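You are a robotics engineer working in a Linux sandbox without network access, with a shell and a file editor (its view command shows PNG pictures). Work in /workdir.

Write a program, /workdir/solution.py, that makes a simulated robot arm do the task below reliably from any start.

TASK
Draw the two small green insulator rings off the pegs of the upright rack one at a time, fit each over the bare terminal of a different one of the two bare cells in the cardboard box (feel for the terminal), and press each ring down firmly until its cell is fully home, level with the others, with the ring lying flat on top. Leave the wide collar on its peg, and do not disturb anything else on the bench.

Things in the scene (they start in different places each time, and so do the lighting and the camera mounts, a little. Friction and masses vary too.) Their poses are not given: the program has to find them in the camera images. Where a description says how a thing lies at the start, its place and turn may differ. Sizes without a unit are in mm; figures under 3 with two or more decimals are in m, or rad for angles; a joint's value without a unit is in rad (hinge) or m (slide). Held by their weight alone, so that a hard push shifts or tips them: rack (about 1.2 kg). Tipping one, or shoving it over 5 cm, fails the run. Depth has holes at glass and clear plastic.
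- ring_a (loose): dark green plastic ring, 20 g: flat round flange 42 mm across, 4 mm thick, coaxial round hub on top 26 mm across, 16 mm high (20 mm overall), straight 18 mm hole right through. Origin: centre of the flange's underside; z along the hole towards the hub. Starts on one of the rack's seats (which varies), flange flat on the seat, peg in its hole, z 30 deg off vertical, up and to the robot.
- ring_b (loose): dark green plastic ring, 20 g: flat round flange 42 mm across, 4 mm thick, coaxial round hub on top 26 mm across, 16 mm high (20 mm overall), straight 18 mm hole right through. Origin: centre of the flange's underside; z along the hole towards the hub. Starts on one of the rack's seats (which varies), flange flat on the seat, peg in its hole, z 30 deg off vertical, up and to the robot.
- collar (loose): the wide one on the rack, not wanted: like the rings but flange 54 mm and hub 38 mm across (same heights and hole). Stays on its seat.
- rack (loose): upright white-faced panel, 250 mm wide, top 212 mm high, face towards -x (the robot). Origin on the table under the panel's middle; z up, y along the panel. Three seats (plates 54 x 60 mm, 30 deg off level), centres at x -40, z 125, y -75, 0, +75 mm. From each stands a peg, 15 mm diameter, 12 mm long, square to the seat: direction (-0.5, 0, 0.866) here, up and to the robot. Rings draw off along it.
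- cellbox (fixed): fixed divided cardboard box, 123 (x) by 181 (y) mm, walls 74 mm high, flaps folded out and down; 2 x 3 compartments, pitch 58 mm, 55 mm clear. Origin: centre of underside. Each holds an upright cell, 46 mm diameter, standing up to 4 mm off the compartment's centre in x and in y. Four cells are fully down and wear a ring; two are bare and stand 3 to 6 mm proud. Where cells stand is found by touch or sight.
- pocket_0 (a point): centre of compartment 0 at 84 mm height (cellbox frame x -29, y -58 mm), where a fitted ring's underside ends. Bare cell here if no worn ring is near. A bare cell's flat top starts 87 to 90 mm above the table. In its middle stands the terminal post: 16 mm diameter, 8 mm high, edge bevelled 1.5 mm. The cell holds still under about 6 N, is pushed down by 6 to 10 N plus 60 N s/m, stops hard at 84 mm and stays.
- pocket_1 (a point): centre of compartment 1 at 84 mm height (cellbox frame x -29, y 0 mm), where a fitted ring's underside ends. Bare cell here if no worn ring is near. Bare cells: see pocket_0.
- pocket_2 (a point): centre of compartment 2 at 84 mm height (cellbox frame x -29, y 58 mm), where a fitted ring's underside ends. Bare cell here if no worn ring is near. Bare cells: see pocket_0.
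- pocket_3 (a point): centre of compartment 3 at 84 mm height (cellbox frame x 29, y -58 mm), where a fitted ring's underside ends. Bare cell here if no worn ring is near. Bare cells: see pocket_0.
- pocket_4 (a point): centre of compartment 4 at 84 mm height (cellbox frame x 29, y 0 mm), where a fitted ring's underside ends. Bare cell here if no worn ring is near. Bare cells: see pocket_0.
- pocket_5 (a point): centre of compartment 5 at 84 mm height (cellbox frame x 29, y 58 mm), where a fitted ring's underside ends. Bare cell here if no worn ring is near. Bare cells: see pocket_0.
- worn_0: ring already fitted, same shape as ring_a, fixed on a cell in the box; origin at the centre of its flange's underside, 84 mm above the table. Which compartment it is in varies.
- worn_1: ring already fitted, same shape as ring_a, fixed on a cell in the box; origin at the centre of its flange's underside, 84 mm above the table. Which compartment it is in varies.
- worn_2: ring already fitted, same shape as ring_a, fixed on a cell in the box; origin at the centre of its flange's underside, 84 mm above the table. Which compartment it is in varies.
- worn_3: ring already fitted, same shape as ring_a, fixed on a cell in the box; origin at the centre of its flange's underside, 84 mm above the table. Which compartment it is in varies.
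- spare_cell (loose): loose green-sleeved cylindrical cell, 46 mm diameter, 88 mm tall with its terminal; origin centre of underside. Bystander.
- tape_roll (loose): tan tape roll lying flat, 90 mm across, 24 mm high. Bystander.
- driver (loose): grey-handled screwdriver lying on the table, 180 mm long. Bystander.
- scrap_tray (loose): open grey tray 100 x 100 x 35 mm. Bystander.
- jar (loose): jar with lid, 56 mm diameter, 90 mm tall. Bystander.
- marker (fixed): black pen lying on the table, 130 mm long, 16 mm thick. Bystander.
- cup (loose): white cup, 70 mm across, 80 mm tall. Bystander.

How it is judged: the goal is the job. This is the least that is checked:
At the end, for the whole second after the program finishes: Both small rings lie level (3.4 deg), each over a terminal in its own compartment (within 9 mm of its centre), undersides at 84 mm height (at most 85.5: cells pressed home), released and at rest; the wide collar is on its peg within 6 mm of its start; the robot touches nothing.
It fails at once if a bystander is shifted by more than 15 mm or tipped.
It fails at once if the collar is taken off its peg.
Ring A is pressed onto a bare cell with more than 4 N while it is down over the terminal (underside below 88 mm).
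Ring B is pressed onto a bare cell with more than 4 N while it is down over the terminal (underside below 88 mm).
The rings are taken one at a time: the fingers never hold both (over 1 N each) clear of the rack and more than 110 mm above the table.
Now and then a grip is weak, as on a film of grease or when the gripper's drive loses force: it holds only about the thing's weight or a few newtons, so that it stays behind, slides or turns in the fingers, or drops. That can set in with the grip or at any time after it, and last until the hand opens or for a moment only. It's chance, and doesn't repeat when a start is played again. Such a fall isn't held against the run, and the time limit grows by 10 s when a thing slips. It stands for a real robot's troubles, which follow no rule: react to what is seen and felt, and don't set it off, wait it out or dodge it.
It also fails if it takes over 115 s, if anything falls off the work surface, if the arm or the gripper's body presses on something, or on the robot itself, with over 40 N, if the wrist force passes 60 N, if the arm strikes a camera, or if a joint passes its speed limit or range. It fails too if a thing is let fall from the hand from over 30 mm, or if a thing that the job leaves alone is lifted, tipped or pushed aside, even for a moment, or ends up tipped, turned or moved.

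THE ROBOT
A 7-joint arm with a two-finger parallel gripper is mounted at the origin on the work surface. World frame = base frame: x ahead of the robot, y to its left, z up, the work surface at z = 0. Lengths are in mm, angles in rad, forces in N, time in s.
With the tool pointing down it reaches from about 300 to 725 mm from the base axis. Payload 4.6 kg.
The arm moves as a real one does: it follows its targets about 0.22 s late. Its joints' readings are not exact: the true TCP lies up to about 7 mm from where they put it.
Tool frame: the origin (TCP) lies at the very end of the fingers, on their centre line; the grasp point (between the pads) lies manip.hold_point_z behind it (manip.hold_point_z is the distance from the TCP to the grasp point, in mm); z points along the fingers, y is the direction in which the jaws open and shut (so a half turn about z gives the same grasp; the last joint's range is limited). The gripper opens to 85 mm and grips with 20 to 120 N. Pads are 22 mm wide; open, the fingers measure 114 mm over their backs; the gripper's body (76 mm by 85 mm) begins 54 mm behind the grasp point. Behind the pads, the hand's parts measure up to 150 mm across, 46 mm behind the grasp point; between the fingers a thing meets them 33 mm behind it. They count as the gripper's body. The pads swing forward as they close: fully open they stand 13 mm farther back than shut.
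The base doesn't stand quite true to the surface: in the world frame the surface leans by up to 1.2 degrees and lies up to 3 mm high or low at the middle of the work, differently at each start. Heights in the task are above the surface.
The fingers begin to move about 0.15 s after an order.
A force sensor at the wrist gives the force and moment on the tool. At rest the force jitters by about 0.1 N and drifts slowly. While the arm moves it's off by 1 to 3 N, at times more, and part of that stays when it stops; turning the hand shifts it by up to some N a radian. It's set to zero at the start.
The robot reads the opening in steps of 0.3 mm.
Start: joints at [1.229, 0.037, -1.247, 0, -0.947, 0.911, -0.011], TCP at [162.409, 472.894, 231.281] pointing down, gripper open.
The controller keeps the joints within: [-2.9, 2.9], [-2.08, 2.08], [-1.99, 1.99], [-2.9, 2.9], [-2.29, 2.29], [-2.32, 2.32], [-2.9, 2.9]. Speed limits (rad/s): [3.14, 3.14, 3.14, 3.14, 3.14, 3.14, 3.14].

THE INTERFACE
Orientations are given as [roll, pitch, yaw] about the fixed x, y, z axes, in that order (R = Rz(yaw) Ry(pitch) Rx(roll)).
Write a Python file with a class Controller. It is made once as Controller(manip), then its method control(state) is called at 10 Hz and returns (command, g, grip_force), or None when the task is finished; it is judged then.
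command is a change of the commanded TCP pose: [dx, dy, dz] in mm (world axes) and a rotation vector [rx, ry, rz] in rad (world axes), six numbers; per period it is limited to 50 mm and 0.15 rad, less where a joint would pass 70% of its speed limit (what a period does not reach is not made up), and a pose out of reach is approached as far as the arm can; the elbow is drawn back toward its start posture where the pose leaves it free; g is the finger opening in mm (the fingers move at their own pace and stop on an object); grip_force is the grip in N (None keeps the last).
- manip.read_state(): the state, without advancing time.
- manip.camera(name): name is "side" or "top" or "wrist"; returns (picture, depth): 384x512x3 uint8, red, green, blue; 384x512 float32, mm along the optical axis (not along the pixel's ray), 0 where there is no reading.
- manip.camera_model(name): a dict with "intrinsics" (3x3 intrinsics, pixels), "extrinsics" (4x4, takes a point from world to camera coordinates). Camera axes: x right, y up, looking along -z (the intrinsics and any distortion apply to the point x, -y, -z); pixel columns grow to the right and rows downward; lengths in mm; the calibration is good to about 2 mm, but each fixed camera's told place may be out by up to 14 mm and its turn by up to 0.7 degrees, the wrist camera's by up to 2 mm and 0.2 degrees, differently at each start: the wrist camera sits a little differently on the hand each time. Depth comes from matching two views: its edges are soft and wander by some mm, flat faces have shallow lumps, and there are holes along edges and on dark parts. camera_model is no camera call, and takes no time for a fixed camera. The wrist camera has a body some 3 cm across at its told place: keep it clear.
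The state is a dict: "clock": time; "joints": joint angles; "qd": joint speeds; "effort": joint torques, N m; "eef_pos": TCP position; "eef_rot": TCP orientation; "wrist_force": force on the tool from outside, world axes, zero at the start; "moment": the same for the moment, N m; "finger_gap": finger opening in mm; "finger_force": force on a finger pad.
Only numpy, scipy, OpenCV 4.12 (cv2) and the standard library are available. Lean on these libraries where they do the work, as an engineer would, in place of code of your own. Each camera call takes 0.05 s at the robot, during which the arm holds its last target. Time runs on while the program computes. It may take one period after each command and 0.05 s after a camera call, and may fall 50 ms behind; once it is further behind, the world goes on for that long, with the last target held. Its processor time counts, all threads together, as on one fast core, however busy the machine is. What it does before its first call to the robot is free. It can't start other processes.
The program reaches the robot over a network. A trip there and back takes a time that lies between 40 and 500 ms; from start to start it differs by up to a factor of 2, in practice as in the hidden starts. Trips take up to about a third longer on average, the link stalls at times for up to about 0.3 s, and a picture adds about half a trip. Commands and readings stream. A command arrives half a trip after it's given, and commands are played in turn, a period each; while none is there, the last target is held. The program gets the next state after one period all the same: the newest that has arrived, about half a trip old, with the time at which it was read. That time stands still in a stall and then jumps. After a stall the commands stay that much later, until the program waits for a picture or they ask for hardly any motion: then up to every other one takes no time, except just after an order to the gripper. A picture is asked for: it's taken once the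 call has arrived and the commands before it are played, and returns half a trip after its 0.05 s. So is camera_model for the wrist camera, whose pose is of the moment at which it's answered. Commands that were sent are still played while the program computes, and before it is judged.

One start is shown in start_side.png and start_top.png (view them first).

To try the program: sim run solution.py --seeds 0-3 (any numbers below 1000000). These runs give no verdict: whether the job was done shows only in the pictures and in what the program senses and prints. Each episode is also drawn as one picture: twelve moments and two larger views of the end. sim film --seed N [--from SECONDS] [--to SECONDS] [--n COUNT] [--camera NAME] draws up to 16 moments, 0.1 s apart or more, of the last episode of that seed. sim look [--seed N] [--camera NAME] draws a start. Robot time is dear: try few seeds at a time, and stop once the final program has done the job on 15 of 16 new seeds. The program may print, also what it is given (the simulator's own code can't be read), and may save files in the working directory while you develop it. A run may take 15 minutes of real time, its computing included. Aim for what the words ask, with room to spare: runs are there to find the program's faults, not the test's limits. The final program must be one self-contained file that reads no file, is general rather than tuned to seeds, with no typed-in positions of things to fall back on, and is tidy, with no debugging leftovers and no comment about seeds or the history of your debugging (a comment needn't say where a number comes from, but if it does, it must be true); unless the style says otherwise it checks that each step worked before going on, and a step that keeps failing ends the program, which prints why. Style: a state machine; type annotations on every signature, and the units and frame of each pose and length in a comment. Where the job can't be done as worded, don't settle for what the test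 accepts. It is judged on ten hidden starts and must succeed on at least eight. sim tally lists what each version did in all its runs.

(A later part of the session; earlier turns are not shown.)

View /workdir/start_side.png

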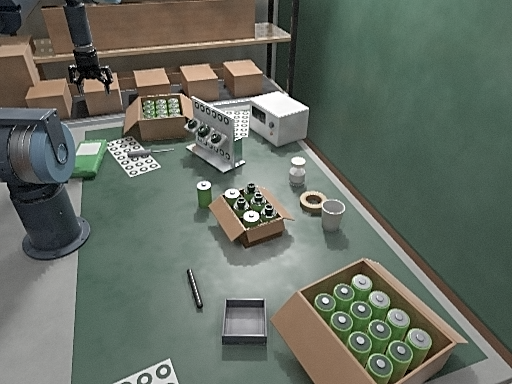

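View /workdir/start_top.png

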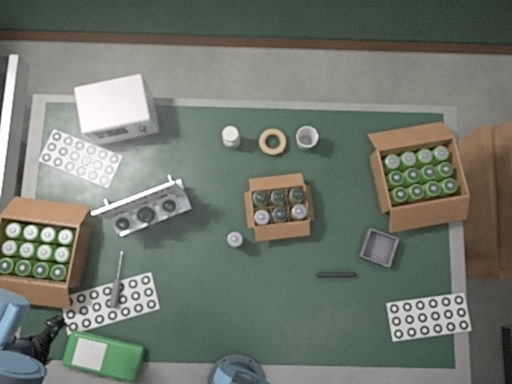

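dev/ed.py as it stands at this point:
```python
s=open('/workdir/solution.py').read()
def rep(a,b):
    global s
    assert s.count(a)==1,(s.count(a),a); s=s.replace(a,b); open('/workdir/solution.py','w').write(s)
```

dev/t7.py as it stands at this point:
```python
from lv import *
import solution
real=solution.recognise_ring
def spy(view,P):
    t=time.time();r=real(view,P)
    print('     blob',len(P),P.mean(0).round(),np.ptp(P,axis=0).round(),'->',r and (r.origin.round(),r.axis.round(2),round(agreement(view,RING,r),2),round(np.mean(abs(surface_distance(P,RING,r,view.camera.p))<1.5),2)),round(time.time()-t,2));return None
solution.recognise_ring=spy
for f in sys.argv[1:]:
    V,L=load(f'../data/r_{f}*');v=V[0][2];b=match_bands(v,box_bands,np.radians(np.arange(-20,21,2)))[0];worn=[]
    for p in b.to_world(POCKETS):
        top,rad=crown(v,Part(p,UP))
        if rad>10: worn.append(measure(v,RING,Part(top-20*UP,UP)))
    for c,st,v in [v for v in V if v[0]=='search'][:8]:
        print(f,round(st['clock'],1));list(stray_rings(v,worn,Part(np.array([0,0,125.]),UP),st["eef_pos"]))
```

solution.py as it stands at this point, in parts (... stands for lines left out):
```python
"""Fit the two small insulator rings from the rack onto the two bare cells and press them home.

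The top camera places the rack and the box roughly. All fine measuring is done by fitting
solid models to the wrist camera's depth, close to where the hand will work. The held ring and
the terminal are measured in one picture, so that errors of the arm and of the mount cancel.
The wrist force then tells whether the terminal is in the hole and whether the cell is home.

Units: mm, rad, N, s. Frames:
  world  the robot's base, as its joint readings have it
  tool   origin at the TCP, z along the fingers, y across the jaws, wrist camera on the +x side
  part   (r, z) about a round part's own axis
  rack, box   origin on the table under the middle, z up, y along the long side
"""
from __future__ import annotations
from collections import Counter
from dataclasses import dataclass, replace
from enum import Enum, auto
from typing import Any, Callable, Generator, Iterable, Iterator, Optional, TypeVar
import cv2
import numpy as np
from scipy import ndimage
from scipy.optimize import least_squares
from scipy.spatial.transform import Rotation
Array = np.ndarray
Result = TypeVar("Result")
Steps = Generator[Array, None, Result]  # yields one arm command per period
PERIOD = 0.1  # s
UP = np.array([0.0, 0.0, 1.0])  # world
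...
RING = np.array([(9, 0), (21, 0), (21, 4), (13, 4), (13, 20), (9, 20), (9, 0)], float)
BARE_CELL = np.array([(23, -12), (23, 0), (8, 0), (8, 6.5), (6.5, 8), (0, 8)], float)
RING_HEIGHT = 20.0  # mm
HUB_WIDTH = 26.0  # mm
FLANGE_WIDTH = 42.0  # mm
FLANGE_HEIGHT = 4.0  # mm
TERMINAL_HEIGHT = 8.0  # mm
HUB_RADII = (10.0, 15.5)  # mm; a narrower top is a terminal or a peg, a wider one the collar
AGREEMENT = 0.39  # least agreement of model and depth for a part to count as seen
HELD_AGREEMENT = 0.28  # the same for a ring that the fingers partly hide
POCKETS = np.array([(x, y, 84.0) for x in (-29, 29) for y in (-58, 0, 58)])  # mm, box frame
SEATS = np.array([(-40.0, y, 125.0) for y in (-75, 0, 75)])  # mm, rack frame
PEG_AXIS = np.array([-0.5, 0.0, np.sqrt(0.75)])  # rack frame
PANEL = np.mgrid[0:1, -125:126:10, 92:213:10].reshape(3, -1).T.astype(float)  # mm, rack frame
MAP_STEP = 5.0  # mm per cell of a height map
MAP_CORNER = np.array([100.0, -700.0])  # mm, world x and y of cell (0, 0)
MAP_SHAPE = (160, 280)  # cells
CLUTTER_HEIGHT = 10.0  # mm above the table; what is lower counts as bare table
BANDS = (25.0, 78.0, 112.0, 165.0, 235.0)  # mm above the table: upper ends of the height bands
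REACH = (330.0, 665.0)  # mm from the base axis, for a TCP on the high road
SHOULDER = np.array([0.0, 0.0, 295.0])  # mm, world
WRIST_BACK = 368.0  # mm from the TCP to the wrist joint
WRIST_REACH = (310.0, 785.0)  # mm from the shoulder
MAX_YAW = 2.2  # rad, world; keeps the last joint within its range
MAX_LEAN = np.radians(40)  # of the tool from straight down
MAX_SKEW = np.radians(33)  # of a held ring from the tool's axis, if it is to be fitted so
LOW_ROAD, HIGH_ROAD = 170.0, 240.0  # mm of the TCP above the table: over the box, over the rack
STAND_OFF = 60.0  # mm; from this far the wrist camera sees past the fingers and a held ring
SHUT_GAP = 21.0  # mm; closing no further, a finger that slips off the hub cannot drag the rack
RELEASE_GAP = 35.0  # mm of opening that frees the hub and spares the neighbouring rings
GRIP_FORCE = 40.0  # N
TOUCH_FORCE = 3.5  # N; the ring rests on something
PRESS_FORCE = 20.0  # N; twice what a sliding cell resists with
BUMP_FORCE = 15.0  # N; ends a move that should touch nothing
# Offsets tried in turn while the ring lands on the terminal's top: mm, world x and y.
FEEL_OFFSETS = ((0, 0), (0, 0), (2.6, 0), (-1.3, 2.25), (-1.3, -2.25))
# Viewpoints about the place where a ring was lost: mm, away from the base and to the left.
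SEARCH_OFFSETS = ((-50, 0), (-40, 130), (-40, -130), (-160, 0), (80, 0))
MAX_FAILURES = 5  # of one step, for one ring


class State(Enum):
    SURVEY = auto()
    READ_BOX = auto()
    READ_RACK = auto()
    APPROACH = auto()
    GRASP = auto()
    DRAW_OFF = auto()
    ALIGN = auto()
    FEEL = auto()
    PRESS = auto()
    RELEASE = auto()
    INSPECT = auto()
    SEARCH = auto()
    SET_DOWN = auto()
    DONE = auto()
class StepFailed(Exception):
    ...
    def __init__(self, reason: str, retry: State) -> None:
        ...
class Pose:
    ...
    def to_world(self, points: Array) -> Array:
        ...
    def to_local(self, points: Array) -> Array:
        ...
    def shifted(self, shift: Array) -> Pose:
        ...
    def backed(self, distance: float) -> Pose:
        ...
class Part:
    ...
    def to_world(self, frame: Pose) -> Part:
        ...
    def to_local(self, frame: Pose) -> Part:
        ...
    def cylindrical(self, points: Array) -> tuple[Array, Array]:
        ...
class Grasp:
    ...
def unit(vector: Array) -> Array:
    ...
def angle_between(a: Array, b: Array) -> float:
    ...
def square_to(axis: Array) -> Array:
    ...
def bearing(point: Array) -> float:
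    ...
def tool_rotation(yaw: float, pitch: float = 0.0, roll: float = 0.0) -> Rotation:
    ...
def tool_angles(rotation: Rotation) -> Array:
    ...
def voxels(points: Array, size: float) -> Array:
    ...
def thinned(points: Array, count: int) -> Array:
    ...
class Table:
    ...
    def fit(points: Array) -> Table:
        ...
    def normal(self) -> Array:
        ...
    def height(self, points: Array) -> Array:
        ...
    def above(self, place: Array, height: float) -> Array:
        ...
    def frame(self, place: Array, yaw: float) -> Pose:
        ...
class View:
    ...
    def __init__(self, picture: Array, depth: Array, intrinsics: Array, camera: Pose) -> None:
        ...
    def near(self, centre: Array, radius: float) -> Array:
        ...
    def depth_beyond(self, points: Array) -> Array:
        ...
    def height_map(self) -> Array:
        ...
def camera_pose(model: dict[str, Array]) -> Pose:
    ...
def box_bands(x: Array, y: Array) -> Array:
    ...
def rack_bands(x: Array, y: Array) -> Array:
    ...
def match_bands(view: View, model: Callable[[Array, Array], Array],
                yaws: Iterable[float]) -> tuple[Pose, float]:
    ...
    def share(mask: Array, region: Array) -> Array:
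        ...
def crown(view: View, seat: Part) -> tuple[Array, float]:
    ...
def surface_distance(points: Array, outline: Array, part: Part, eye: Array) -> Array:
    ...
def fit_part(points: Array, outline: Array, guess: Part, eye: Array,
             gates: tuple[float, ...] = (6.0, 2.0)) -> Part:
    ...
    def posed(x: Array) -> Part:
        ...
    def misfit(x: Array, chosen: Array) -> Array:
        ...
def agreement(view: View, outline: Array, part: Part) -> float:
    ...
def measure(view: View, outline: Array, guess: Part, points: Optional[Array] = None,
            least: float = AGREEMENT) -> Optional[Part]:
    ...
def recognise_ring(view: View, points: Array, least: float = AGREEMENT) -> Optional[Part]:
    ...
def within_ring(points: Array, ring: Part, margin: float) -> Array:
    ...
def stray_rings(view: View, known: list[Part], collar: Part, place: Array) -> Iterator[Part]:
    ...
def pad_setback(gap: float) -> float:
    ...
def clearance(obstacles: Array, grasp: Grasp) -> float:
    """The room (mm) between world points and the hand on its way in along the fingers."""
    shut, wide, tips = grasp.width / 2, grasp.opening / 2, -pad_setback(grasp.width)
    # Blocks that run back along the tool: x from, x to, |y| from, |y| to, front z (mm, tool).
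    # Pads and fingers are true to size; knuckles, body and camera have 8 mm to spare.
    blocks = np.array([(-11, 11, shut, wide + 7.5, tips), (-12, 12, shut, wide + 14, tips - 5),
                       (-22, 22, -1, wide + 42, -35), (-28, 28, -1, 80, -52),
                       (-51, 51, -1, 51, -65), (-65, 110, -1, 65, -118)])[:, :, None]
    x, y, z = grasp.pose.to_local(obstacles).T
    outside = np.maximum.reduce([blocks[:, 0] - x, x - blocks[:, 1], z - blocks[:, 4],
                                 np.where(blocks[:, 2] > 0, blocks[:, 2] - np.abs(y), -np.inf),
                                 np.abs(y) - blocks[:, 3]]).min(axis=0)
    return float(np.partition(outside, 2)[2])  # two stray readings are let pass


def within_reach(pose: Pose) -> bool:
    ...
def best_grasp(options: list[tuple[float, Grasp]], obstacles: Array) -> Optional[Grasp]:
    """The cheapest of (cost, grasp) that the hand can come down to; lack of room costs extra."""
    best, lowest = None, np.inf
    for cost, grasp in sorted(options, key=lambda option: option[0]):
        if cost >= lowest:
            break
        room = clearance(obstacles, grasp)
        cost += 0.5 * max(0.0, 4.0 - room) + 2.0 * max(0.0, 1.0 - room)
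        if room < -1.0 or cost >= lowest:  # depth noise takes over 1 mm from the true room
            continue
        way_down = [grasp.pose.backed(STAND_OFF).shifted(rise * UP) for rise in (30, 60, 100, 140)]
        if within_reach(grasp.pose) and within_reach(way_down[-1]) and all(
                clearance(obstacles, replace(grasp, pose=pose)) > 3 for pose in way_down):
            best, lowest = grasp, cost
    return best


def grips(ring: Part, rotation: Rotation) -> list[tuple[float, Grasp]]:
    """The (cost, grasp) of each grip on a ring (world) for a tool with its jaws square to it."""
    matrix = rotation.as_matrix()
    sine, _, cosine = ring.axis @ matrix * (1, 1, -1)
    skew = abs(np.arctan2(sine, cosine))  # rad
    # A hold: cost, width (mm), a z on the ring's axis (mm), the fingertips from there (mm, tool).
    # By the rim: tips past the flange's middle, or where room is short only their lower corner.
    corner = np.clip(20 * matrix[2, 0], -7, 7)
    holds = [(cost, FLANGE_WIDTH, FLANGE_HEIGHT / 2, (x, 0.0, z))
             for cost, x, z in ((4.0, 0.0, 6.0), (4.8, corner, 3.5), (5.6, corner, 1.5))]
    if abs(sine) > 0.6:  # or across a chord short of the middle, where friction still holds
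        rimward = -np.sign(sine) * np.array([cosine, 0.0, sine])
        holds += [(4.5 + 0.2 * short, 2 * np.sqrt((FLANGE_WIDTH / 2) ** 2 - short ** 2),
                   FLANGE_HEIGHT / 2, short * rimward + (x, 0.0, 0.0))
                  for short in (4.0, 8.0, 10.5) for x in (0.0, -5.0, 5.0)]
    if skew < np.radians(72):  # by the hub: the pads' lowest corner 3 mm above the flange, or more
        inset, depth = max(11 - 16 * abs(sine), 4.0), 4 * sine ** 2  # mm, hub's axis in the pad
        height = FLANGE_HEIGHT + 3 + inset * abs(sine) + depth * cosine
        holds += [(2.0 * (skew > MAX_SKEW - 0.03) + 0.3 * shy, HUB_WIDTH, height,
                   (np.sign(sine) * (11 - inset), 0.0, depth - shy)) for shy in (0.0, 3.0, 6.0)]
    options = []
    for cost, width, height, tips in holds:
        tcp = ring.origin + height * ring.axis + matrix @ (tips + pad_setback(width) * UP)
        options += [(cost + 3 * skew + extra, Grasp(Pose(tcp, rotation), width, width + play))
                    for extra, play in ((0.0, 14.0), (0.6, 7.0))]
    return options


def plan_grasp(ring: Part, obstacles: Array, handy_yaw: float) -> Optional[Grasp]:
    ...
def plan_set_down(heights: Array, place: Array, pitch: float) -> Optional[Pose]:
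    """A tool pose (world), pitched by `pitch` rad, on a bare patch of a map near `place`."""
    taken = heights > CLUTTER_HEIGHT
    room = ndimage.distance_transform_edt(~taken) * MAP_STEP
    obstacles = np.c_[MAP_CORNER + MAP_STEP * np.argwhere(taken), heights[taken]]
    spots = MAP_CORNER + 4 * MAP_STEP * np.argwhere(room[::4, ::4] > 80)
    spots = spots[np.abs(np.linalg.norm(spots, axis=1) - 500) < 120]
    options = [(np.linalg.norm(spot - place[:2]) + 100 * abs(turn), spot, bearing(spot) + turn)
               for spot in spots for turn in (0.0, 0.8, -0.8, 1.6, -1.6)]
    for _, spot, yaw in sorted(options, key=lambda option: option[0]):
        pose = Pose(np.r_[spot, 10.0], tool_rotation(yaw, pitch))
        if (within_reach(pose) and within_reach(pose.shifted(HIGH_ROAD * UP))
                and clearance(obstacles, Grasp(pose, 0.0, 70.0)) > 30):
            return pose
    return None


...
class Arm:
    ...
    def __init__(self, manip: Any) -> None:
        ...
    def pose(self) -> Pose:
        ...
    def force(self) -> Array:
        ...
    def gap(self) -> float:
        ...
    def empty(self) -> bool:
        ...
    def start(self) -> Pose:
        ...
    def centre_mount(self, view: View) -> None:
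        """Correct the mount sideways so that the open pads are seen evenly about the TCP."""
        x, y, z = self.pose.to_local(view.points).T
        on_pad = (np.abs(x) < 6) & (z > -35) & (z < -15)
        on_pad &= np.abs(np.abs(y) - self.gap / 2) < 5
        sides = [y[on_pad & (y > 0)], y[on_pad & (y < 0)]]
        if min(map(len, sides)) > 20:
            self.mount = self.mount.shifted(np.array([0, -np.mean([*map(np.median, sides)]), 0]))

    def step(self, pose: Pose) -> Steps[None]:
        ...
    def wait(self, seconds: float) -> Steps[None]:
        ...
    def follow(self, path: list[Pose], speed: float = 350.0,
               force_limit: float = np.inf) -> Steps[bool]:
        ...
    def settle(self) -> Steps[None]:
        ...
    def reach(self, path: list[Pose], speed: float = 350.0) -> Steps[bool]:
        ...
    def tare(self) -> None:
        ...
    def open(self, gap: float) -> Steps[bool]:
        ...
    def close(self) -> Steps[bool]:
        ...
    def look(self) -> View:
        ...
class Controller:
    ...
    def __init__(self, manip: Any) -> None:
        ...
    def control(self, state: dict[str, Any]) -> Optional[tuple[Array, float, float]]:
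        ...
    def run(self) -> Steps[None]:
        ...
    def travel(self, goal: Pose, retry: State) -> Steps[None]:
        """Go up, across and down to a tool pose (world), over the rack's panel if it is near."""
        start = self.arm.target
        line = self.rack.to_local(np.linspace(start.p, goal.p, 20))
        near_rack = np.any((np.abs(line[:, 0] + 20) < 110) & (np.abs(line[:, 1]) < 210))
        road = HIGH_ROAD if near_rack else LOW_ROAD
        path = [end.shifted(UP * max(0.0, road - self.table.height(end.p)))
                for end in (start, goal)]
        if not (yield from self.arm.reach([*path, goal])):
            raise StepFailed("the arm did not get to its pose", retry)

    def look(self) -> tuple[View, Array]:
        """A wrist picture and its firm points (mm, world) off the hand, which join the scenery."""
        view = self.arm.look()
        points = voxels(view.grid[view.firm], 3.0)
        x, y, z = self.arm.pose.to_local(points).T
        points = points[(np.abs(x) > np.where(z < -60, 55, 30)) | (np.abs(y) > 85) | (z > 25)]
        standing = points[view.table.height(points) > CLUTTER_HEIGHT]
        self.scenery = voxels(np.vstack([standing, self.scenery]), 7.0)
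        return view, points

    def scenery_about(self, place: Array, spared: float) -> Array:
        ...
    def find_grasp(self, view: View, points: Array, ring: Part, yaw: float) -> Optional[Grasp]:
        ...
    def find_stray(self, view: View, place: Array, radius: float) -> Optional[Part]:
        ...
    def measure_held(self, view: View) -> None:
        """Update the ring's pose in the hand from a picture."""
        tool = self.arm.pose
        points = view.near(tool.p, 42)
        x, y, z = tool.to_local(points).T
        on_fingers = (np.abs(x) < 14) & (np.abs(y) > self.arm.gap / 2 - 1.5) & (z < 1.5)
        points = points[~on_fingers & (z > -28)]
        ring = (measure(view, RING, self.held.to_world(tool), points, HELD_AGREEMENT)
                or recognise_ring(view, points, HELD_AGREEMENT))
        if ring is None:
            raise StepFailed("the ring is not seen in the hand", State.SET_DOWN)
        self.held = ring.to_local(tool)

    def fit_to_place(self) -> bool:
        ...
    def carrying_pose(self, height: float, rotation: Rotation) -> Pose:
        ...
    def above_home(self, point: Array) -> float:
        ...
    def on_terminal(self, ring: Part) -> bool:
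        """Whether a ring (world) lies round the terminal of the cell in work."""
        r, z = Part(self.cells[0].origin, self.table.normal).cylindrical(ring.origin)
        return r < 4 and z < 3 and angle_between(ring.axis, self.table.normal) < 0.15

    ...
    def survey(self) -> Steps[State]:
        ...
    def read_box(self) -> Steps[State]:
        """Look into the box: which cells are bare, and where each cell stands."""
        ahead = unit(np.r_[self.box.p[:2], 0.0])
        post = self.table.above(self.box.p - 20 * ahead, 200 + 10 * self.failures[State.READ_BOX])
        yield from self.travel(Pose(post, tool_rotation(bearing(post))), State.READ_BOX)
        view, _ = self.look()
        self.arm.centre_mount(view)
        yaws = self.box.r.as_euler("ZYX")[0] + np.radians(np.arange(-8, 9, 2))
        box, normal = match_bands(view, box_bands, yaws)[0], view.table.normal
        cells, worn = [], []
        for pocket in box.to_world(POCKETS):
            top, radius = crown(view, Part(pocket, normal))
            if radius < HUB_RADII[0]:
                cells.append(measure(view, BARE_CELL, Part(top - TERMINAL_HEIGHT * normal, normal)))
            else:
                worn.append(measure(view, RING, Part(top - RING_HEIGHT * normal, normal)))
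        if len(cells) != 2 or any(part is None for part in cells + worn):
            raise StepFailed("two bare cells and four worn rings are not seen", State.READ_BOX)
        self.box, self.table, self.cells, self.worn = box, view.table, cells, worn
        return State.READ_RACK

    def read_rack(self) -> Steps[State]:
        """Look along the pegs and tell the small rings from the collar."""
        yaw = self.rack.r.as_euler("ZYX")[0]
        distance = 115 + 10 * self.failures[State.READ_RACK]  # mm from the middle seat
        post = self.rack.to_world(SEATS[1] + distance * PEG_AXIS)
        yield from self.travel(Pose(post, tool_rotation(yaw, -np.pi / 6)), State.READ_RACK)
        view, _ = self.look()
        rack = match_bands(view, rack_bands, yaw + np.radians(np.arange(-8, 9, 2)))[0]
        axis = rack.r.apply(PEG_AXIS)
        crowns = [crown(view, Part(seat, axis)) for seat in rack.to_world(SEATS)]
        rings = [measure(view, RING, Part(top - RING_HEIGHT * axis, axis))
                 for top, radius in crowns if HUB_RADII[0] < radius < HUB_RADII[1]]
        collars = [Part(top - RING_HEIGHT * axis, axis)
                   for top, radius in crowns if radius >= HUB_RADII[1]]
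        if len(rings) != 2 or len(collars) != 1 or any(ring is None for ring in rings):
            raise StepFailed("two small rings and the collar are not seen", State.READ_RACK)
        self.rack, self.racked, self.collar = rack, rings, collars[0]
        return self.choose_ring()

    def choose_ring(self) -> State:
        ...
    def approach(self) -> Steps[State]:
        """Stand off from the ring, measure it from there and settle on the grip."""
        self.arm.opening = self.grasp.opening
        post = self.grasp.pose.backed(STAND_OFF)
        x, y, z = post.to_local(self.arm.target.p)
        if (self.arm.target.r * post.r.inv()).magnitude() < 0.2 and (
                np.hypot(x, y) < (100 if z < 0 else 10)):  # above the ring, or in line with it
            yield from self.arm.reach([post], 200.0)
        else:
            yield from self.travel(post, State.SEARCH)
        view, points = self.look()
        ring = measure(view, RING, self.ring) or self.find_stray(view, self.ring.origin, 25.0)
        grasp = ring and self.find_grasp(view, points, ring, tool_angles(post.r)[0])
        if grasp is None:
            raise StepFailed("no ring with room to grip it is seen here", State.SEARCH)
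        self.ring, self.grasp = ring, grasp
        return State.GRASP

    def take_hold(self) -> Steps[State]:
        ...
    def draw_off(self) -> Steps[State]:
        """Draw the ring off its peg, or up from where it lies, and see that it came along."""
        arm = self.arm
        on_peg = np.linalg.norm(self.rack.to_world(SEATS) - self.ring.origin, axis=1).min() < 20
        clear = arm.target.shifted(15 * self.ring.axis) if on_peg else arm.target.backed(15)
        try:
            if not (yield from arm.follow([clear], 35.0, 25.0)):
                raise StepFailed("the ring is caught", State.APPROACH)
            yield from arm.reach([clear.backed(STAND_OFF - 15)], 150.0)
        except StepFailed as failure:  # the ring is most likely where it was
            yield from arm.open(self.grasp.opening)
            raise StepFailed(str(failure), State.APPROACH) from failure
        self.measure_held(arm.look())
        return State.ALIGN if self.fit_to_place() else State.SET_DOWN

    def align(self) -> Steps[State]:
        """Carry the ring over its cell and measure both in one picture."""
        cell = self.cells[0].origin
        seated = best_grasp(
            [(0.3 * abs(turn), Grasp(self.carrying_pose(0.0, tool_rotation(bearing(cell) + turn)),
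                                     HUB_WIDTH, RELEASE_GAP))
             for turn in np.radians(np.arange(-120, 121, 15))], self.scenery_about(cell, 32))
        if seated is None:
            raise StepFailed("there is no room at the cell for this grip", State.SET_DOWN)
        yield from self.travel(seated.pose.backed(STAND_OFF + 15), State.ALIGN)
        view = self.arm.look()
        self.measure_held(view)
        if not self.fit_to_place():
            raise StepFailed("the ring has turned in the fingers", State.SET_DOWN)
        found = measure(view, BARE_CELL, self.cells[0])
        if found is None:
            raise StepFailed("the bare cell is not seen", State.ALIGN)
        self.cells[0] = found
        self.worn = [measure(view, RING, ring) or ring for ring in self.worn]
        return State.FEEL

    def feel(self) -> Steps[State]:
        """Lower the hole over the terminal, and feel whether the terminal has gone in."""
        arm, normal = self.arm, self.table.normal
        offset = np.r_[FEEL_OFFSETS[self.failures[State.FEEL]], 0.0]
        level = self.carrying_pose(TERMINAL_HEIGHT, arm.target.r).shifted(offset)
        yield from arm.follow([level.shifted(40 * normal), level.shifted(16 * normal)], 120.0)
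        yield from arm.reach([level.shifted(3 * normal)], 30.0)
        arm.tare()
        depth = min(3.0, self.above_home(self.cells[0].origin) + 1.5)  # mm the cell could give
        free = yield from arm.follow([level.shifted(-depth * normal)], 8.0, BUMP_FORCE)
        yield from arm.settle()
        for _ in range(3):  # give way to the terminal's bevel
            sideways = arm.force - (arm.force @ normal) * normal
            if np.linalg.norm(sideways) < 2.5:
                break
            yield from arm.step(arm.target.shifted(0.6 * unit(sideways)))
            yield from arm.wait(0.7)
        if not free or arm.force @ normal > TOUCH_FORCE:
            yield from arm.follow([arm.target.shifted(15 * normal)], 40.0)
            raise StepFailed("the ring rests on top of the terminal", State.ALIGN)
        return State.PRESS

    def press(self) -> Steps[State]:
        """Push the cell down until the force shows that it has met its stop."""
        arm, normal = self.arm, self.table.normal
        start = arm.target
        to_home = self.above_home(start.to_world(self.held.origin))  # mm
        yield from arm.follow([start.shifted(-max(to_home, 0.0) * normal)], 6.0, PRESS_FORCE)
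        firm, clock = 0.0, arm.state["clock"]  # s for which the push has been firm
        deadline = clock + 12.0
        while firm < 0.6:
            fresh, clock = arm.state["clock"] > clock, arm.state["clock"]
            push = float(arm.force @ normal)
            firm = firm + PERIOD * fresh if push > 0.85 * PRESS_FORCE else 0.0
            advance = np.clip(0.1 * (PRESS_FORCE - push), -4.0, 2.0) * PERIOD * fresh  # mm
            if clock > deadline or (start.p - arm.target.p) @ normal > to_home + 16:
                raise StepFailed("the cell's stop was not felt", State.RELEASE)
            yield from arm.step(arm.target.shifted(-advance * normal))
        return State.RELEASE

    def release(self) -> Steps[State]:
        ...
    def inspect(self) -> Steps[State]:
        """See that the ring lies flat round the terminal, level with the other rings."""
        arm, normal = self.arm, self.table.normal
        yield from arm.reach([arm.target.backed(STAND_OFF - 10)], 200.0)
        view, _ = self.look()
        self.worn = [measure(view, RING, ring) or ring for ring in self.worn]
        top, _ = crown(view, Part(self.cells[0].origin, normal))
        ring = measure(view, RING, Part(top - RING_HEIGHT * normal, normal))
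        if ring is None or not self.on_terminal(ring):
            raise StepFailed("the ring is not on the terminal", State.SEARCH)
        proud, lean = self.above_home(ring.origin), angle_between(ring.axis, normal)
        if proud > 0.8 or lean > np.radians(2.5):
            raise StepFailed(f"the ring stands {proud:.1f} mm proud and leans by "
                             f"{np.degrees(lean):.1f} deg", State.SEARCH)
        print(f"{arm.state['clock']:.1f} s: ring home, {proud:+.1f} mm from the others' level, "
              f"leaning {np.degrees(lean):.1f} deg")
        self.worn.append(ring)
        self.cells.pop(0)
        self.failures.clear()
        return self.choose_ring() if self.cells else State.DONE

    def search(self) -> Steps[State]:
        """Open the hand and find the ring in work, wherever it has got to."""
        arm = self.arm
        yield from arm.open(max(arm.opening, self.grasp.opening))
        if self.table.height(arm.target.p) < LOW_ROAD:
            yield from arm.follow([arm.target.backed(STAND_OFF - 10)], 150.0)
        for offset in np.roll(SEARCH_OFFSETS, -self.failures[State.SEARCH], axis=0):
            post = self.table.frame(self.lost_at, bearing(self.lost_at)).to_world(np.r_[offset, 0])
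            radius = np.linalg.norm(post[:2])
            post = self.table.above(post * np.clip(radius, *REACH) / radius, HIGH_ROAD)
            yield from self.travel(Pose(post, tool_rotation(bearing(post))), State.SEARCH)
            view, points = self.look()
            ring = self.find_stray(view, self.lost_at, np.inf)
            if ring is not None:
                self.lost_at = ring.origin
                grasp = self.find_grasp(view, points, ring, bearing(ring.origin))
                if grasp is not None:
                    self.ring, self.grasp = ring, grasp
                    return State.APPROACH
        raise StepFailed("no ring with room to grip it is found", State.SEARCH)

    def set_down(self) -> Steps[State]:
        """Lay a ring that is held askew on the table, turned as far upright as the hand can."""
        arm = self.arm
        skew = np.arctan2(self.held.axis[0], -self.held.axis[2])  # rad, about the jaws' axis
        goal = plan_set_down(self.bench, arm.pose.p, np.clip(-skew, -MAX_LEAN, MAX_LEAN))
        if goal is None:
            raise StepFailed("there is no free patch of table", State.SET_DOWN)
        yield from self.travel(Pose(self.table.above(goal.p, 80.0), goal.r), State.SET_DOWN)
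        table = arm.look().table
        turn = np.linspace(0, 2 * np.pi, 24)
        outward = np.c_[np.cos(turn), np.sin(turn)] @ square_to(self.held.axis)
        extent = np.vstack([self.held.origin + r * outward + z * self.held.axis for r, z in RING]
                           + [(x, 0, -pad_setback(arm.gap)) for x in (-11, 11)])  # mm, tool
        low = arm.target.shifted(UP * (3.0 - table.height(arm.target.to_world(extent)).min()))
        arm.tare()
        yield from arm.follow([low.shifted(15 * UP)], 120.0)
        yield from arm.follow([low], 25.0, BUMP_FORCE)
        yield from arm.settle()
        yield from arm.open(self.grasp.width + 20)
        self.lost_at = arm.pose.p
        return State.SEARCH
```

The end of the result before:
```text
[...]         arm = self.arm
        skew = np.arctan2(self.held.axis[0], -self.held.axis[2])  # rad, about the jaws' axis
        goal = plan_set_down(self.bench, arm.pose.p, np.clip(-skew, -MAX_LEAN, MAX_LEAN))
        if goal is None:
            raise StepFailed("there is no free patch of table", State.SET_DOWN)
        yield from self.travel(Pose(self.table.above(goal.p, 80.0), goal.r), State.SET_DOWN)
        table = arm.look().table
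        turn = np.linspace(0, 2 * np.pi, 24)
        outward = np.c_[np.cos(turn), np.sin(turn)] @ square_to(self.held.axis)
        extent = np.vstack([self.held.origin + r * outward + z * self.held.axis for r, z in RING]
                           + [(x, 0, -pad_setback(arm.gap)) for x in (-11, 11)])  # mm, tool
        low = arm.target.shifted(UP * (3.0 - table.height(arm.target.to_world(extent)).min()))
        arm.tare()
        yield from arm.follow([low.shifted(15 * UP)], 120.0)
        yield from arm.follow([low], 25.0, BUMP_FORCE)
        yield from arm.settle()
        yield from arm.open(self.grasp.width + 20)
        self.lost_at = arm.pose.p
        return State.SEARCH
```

```bash
cd /workdir/dev; python3 - <<'E'
from ed import rep
rep("(2.6, 0), (-1.3, 2.25), (-1.3, -2.25))","(2.0, 0), (-1.0, 1.7), (-1.0, -1.7))")
rep('''        return r < 4 and z < 3 and angle_between(ring.axis, self.table.normal) < 0.15
''','''        return (r < 4 and z < 3 and self.above_home(ring.origin) < TERMINAL_HEIGHT - 1
                and angle_between(ring.axis, self.table.normal) < 0.15)
''')
rep('''        post = self.grasp.pose.backed(STAND_OFF)
        x, y, z = post.to_local(self.arm.target.p)
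''','''        post = self.grasp.pose.backed(STAND_OFF)  # world
        x, y, z = post.to_local(self.arm.target.p)  # mm, tool frame at the post
''')
rep("np.hypot(x, y) < (100 if z < 0 else 10)):  # above the ring, or in line with it","np.hypot(x, y) < (100 if -70 < z < 0 else 10)):  # just above it, or in line")
rep("# depth noise takes over 1 mm from the true room","# as a last resort a fingertip may graze by 1 mm")
rep("knuckles, body and camera have 8 mm to spare.","knuckles, body and camera have about 8 mm to spare.")
rep("short of the middle, where friction still holds","short of the middle, relying on friction")
rep("BUMP_FORCE = 15.0","PULL_FORCE = 25.0  # N; a ring that resists with more is caught\nBUMP_FORCE = 15.0")
rep("35.0, 25.0)","35.0, PULL_FORCE)")
rep("Units: mm, rad, N, s. Frames:","Units: lengths in mm, speeds in mm/s, angles in rad, forces in N, times in s. Frames:")
rep('''        clear = arm.target.shifted(15 * self''','''        # The tool pose (world) 15 mm on, where the ring is past the peg's end.
        clear = arm.target.shifted(15 * self''')
rep('''        post = self.table.above(self.box.p - 20 * ahead, 200 + 10 * self.failures[State.READ_BOX])
''','''        height = 200 + 10 * self.failures[State.READ_BOX]  # mm above the table
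        post = self.table.above(self.box.p - 20 * ahead, height)  # mm, world
''')
rep("distance * PEG_AXIS)\n","distance * PEG_AXIS)  # mm, world\n")
rep("        cell = self.cells[0].origin\n        seated","        cell = self.cells[0].origin  # mm, world\n        seated")
rep('''Offsets[''' if False else "FEEL_OFFSETS[self.failures[State.FEEL]], 0.0]\n","FEEL_OFFSETS[self.failures[State.FEEL]], 0.0]  # mm, world\n        # The tool pose (world) with the ring's underside level with the terminal's top.\n")
rep("        start = arm.target\n        to_home","        start = arm.target  # world\n        to_home")
rep("push = float(arm.force @ normal)\n","push = float(arm.force @ normal)  # N\n")
rep("angle_between(ring.axis, normal)\n        if proud","angle_between(ring.axis, normal)  # mm, rad\n        if proud")
rep("            radius = np.linalg.norm(post[:2])\n","            radius = np.linalg.norm(post[:2])  # mm from the base axis\n")
rep("                                    HIGH_ROAD)\n" if False else "np.clip(radius, *REACH) / radius, HIGH_ROAD)\n","np.clip(radius, *REACH) / radius, HIGH_ROAD)  # mm, world\n")
rep("        low = arm.target.shifted(","        # The tool pose (world) with the ring's or the pads' lowest point 3 mm over the table.\n        low = arm.target.shifted(")
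rep("        start = self.arm.target\n        line = self.rack.to_local(np.linspace(start.p, goal.p, 20))\n","        start = self.arm.target  # world\n        line = self.rack.to_local(np.linspace(start.p, goal.p, 20))  # mm, rack frame\n")
rep("        x, y, z = self.arm.pose.to_local(points).T\n","        x, y, z = self.arm.pose.to_local(points).T  # mm, tool\n")
rep("        x, y, z = tool.to_local(points).T\n","        x, y, z = tool.to_local(points).T  # mm, tool\n")
rep("        x, y, z = self.pose.to_local(view.points).T\n","        x, y, z = self.pose.to_local(view.points).T  # mm, tool\n")
rep("    x, y, z = grasp.pose.to_local(obstacles).T\n","    x, y, z = grasp.pose.to_local(obstacles).T  # mm, tool\n")
rep("    spots = spots[np.abs(np.linalg.norm(spots, axis=1) - 500) < 120]\n","    spots = spots[np.abs(np.linalg.norm(spots, axis=1) - 500) < 120]  # mm, world; in easy reach\n")
E
cd ..; awk 'length>100{print "long " FNR}' solution.py; python3 -c "import solution"; sim run solution.py --seeds 100-107
```

```text
seed 100: ran (59.54 s, 2.23 s of it while the program computed)
  peaks (forces smoothed over 0.04 s; joint_speed as a share of its limit): {'wrist_N': 22.89, 'joint_speed': 0.32}
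  printed:
    32.5 s: ring home, +0.1 mm from the others' level, leaning 0.7 deg
    57.9 s: ring home, +0.3 mm from the others' level, leaning 0.6 deg
    Both rings are fitted and their cells are home.
seed 101: ran (65.07 s, 2.43 s of it while the program computed)
  peaks (forces smoothed over 0.04 s; joint_speed as a share of its limit): {'wrist_N': 20.85, 'joint_speed': 0.33}
  printed:
    15.1 s, GRASP: the grip is weak
    38.4 s: ring home, +0.0 mm from the others' level, leaning 0.7 deg
    63.5 s: ring home, +0.1 mm from the others' level, leaning 0.5 deg
    Both rings are fitted and their cells are home.
seed 102: ran (63.52 s, 2.36 s of it while the program computed)
  peaks (forces smoothed over 0.04 s; joint_speed as a share of its limit): {'wrist_N': 23.15, 'joint_speed': 0.36}
  printed:
    34.4 s: ring home, +0.0 mm from the others' level, leaning 0.5 deg
    61.9 s: ring home, -0.1 mm from the others' level, leaning 0.1 deg
    Both rings are fitted and their cells are home.
seed 103: ran (63.17 s, 2.33 s of it while the program computed)
  peaks (forces smoothed over 0.04 s; joint_speed as a share of its limit): {'wrist_N': 30.32, 'joint_speed': 0.33}
  printed:
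    34.3 s: ring home, -0.0 mm from the others' level, leaning 0.6 deg
    61.5 s: ring home, +0.1 mm from the others' level, leaning 0.7 deg
    Both rings are fitted and their cells are home.
seed 104: ran (56.5 s, 2.27 s of it while the program computed)
  peaks (forces smoothed over 0.04 s; joint_speed as a share of its limit): {'wrist_N': 23.12, 'joint_speed': 0.32}
  printed:
    30.6 s: ring home, +0.2 mm from the others' level, leaning 0.3 deg
    55.0 s: ring home, -0.2 mm from the others' level, leaning 0.2 deg
    Both rings are fitted and their cells are home.
seed 105: ran (60.67 s, 2.23 s of it while the program computed)
  peaks (forces smoothed over 0.04 s; joint_speed as a share of its limit): {'wrist_N': 23.15, 'joint_speed': 0.33}
  printed:
    32.9 s: ring home, -0.2 mm from the others' level, leaning 0.3 deg
    59.1 s: ring home, +0.0 mm from the others' level, leaning 0.3 deg
    Both rings are fitted and their cells are home.
seed 106: ran (54.54 s, 2.32 s of it while the program computed)
  peaks (forces smoothed over 0.04 s; joint_speed as a share of its limit): {'wrist_N': 20.88, 'joint_speed': 0.32}
  printed:
    30.0 s: ring home, +0.0 mm from the others' level, leaning 0.7 deg
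    53.0 s: ring home, +0.1 mm from the others' level, leaning 0.5 deg
    Both rings are fitted and their cells are home.
seed 107: ran (54.7 s, 2.34 s of it while the program computed)
  peaks (forces smoothed over 0.04 s; joint_speed as a share of its limit): {'wrist_N': 20.51, 'joint_speed': 0.27}
  printed:
    29.6 s: ring home, +0.1 mm from the others' level, leaning 0.4 deg
    53.1 s: ring home, +0.1 mm from the others' level, leaning 0.6 deg
    Both rings are fitted and their cells are home.
seed 100 drawn, picture: /workdir/pics/film_45_100.png
seed 101 drawn, picture: /workdir/pics/film_45_101.png
seed 102 drawn, picture: /workdir/pics/film_45_102.png
seed 103 drawn, picture: /workdir/pics/film_45_103.png
seed 104 drawn, picture: /workdir/pics/film_45_104.png
seed 105 drawn, picture: /workdir/pics/film_45_105.png
seed 106 drawn, picture: /workdir/pics/film_45_106.png
seed 107 drawn, picture: /workdir/pics/film_45_107.png
8 run
```

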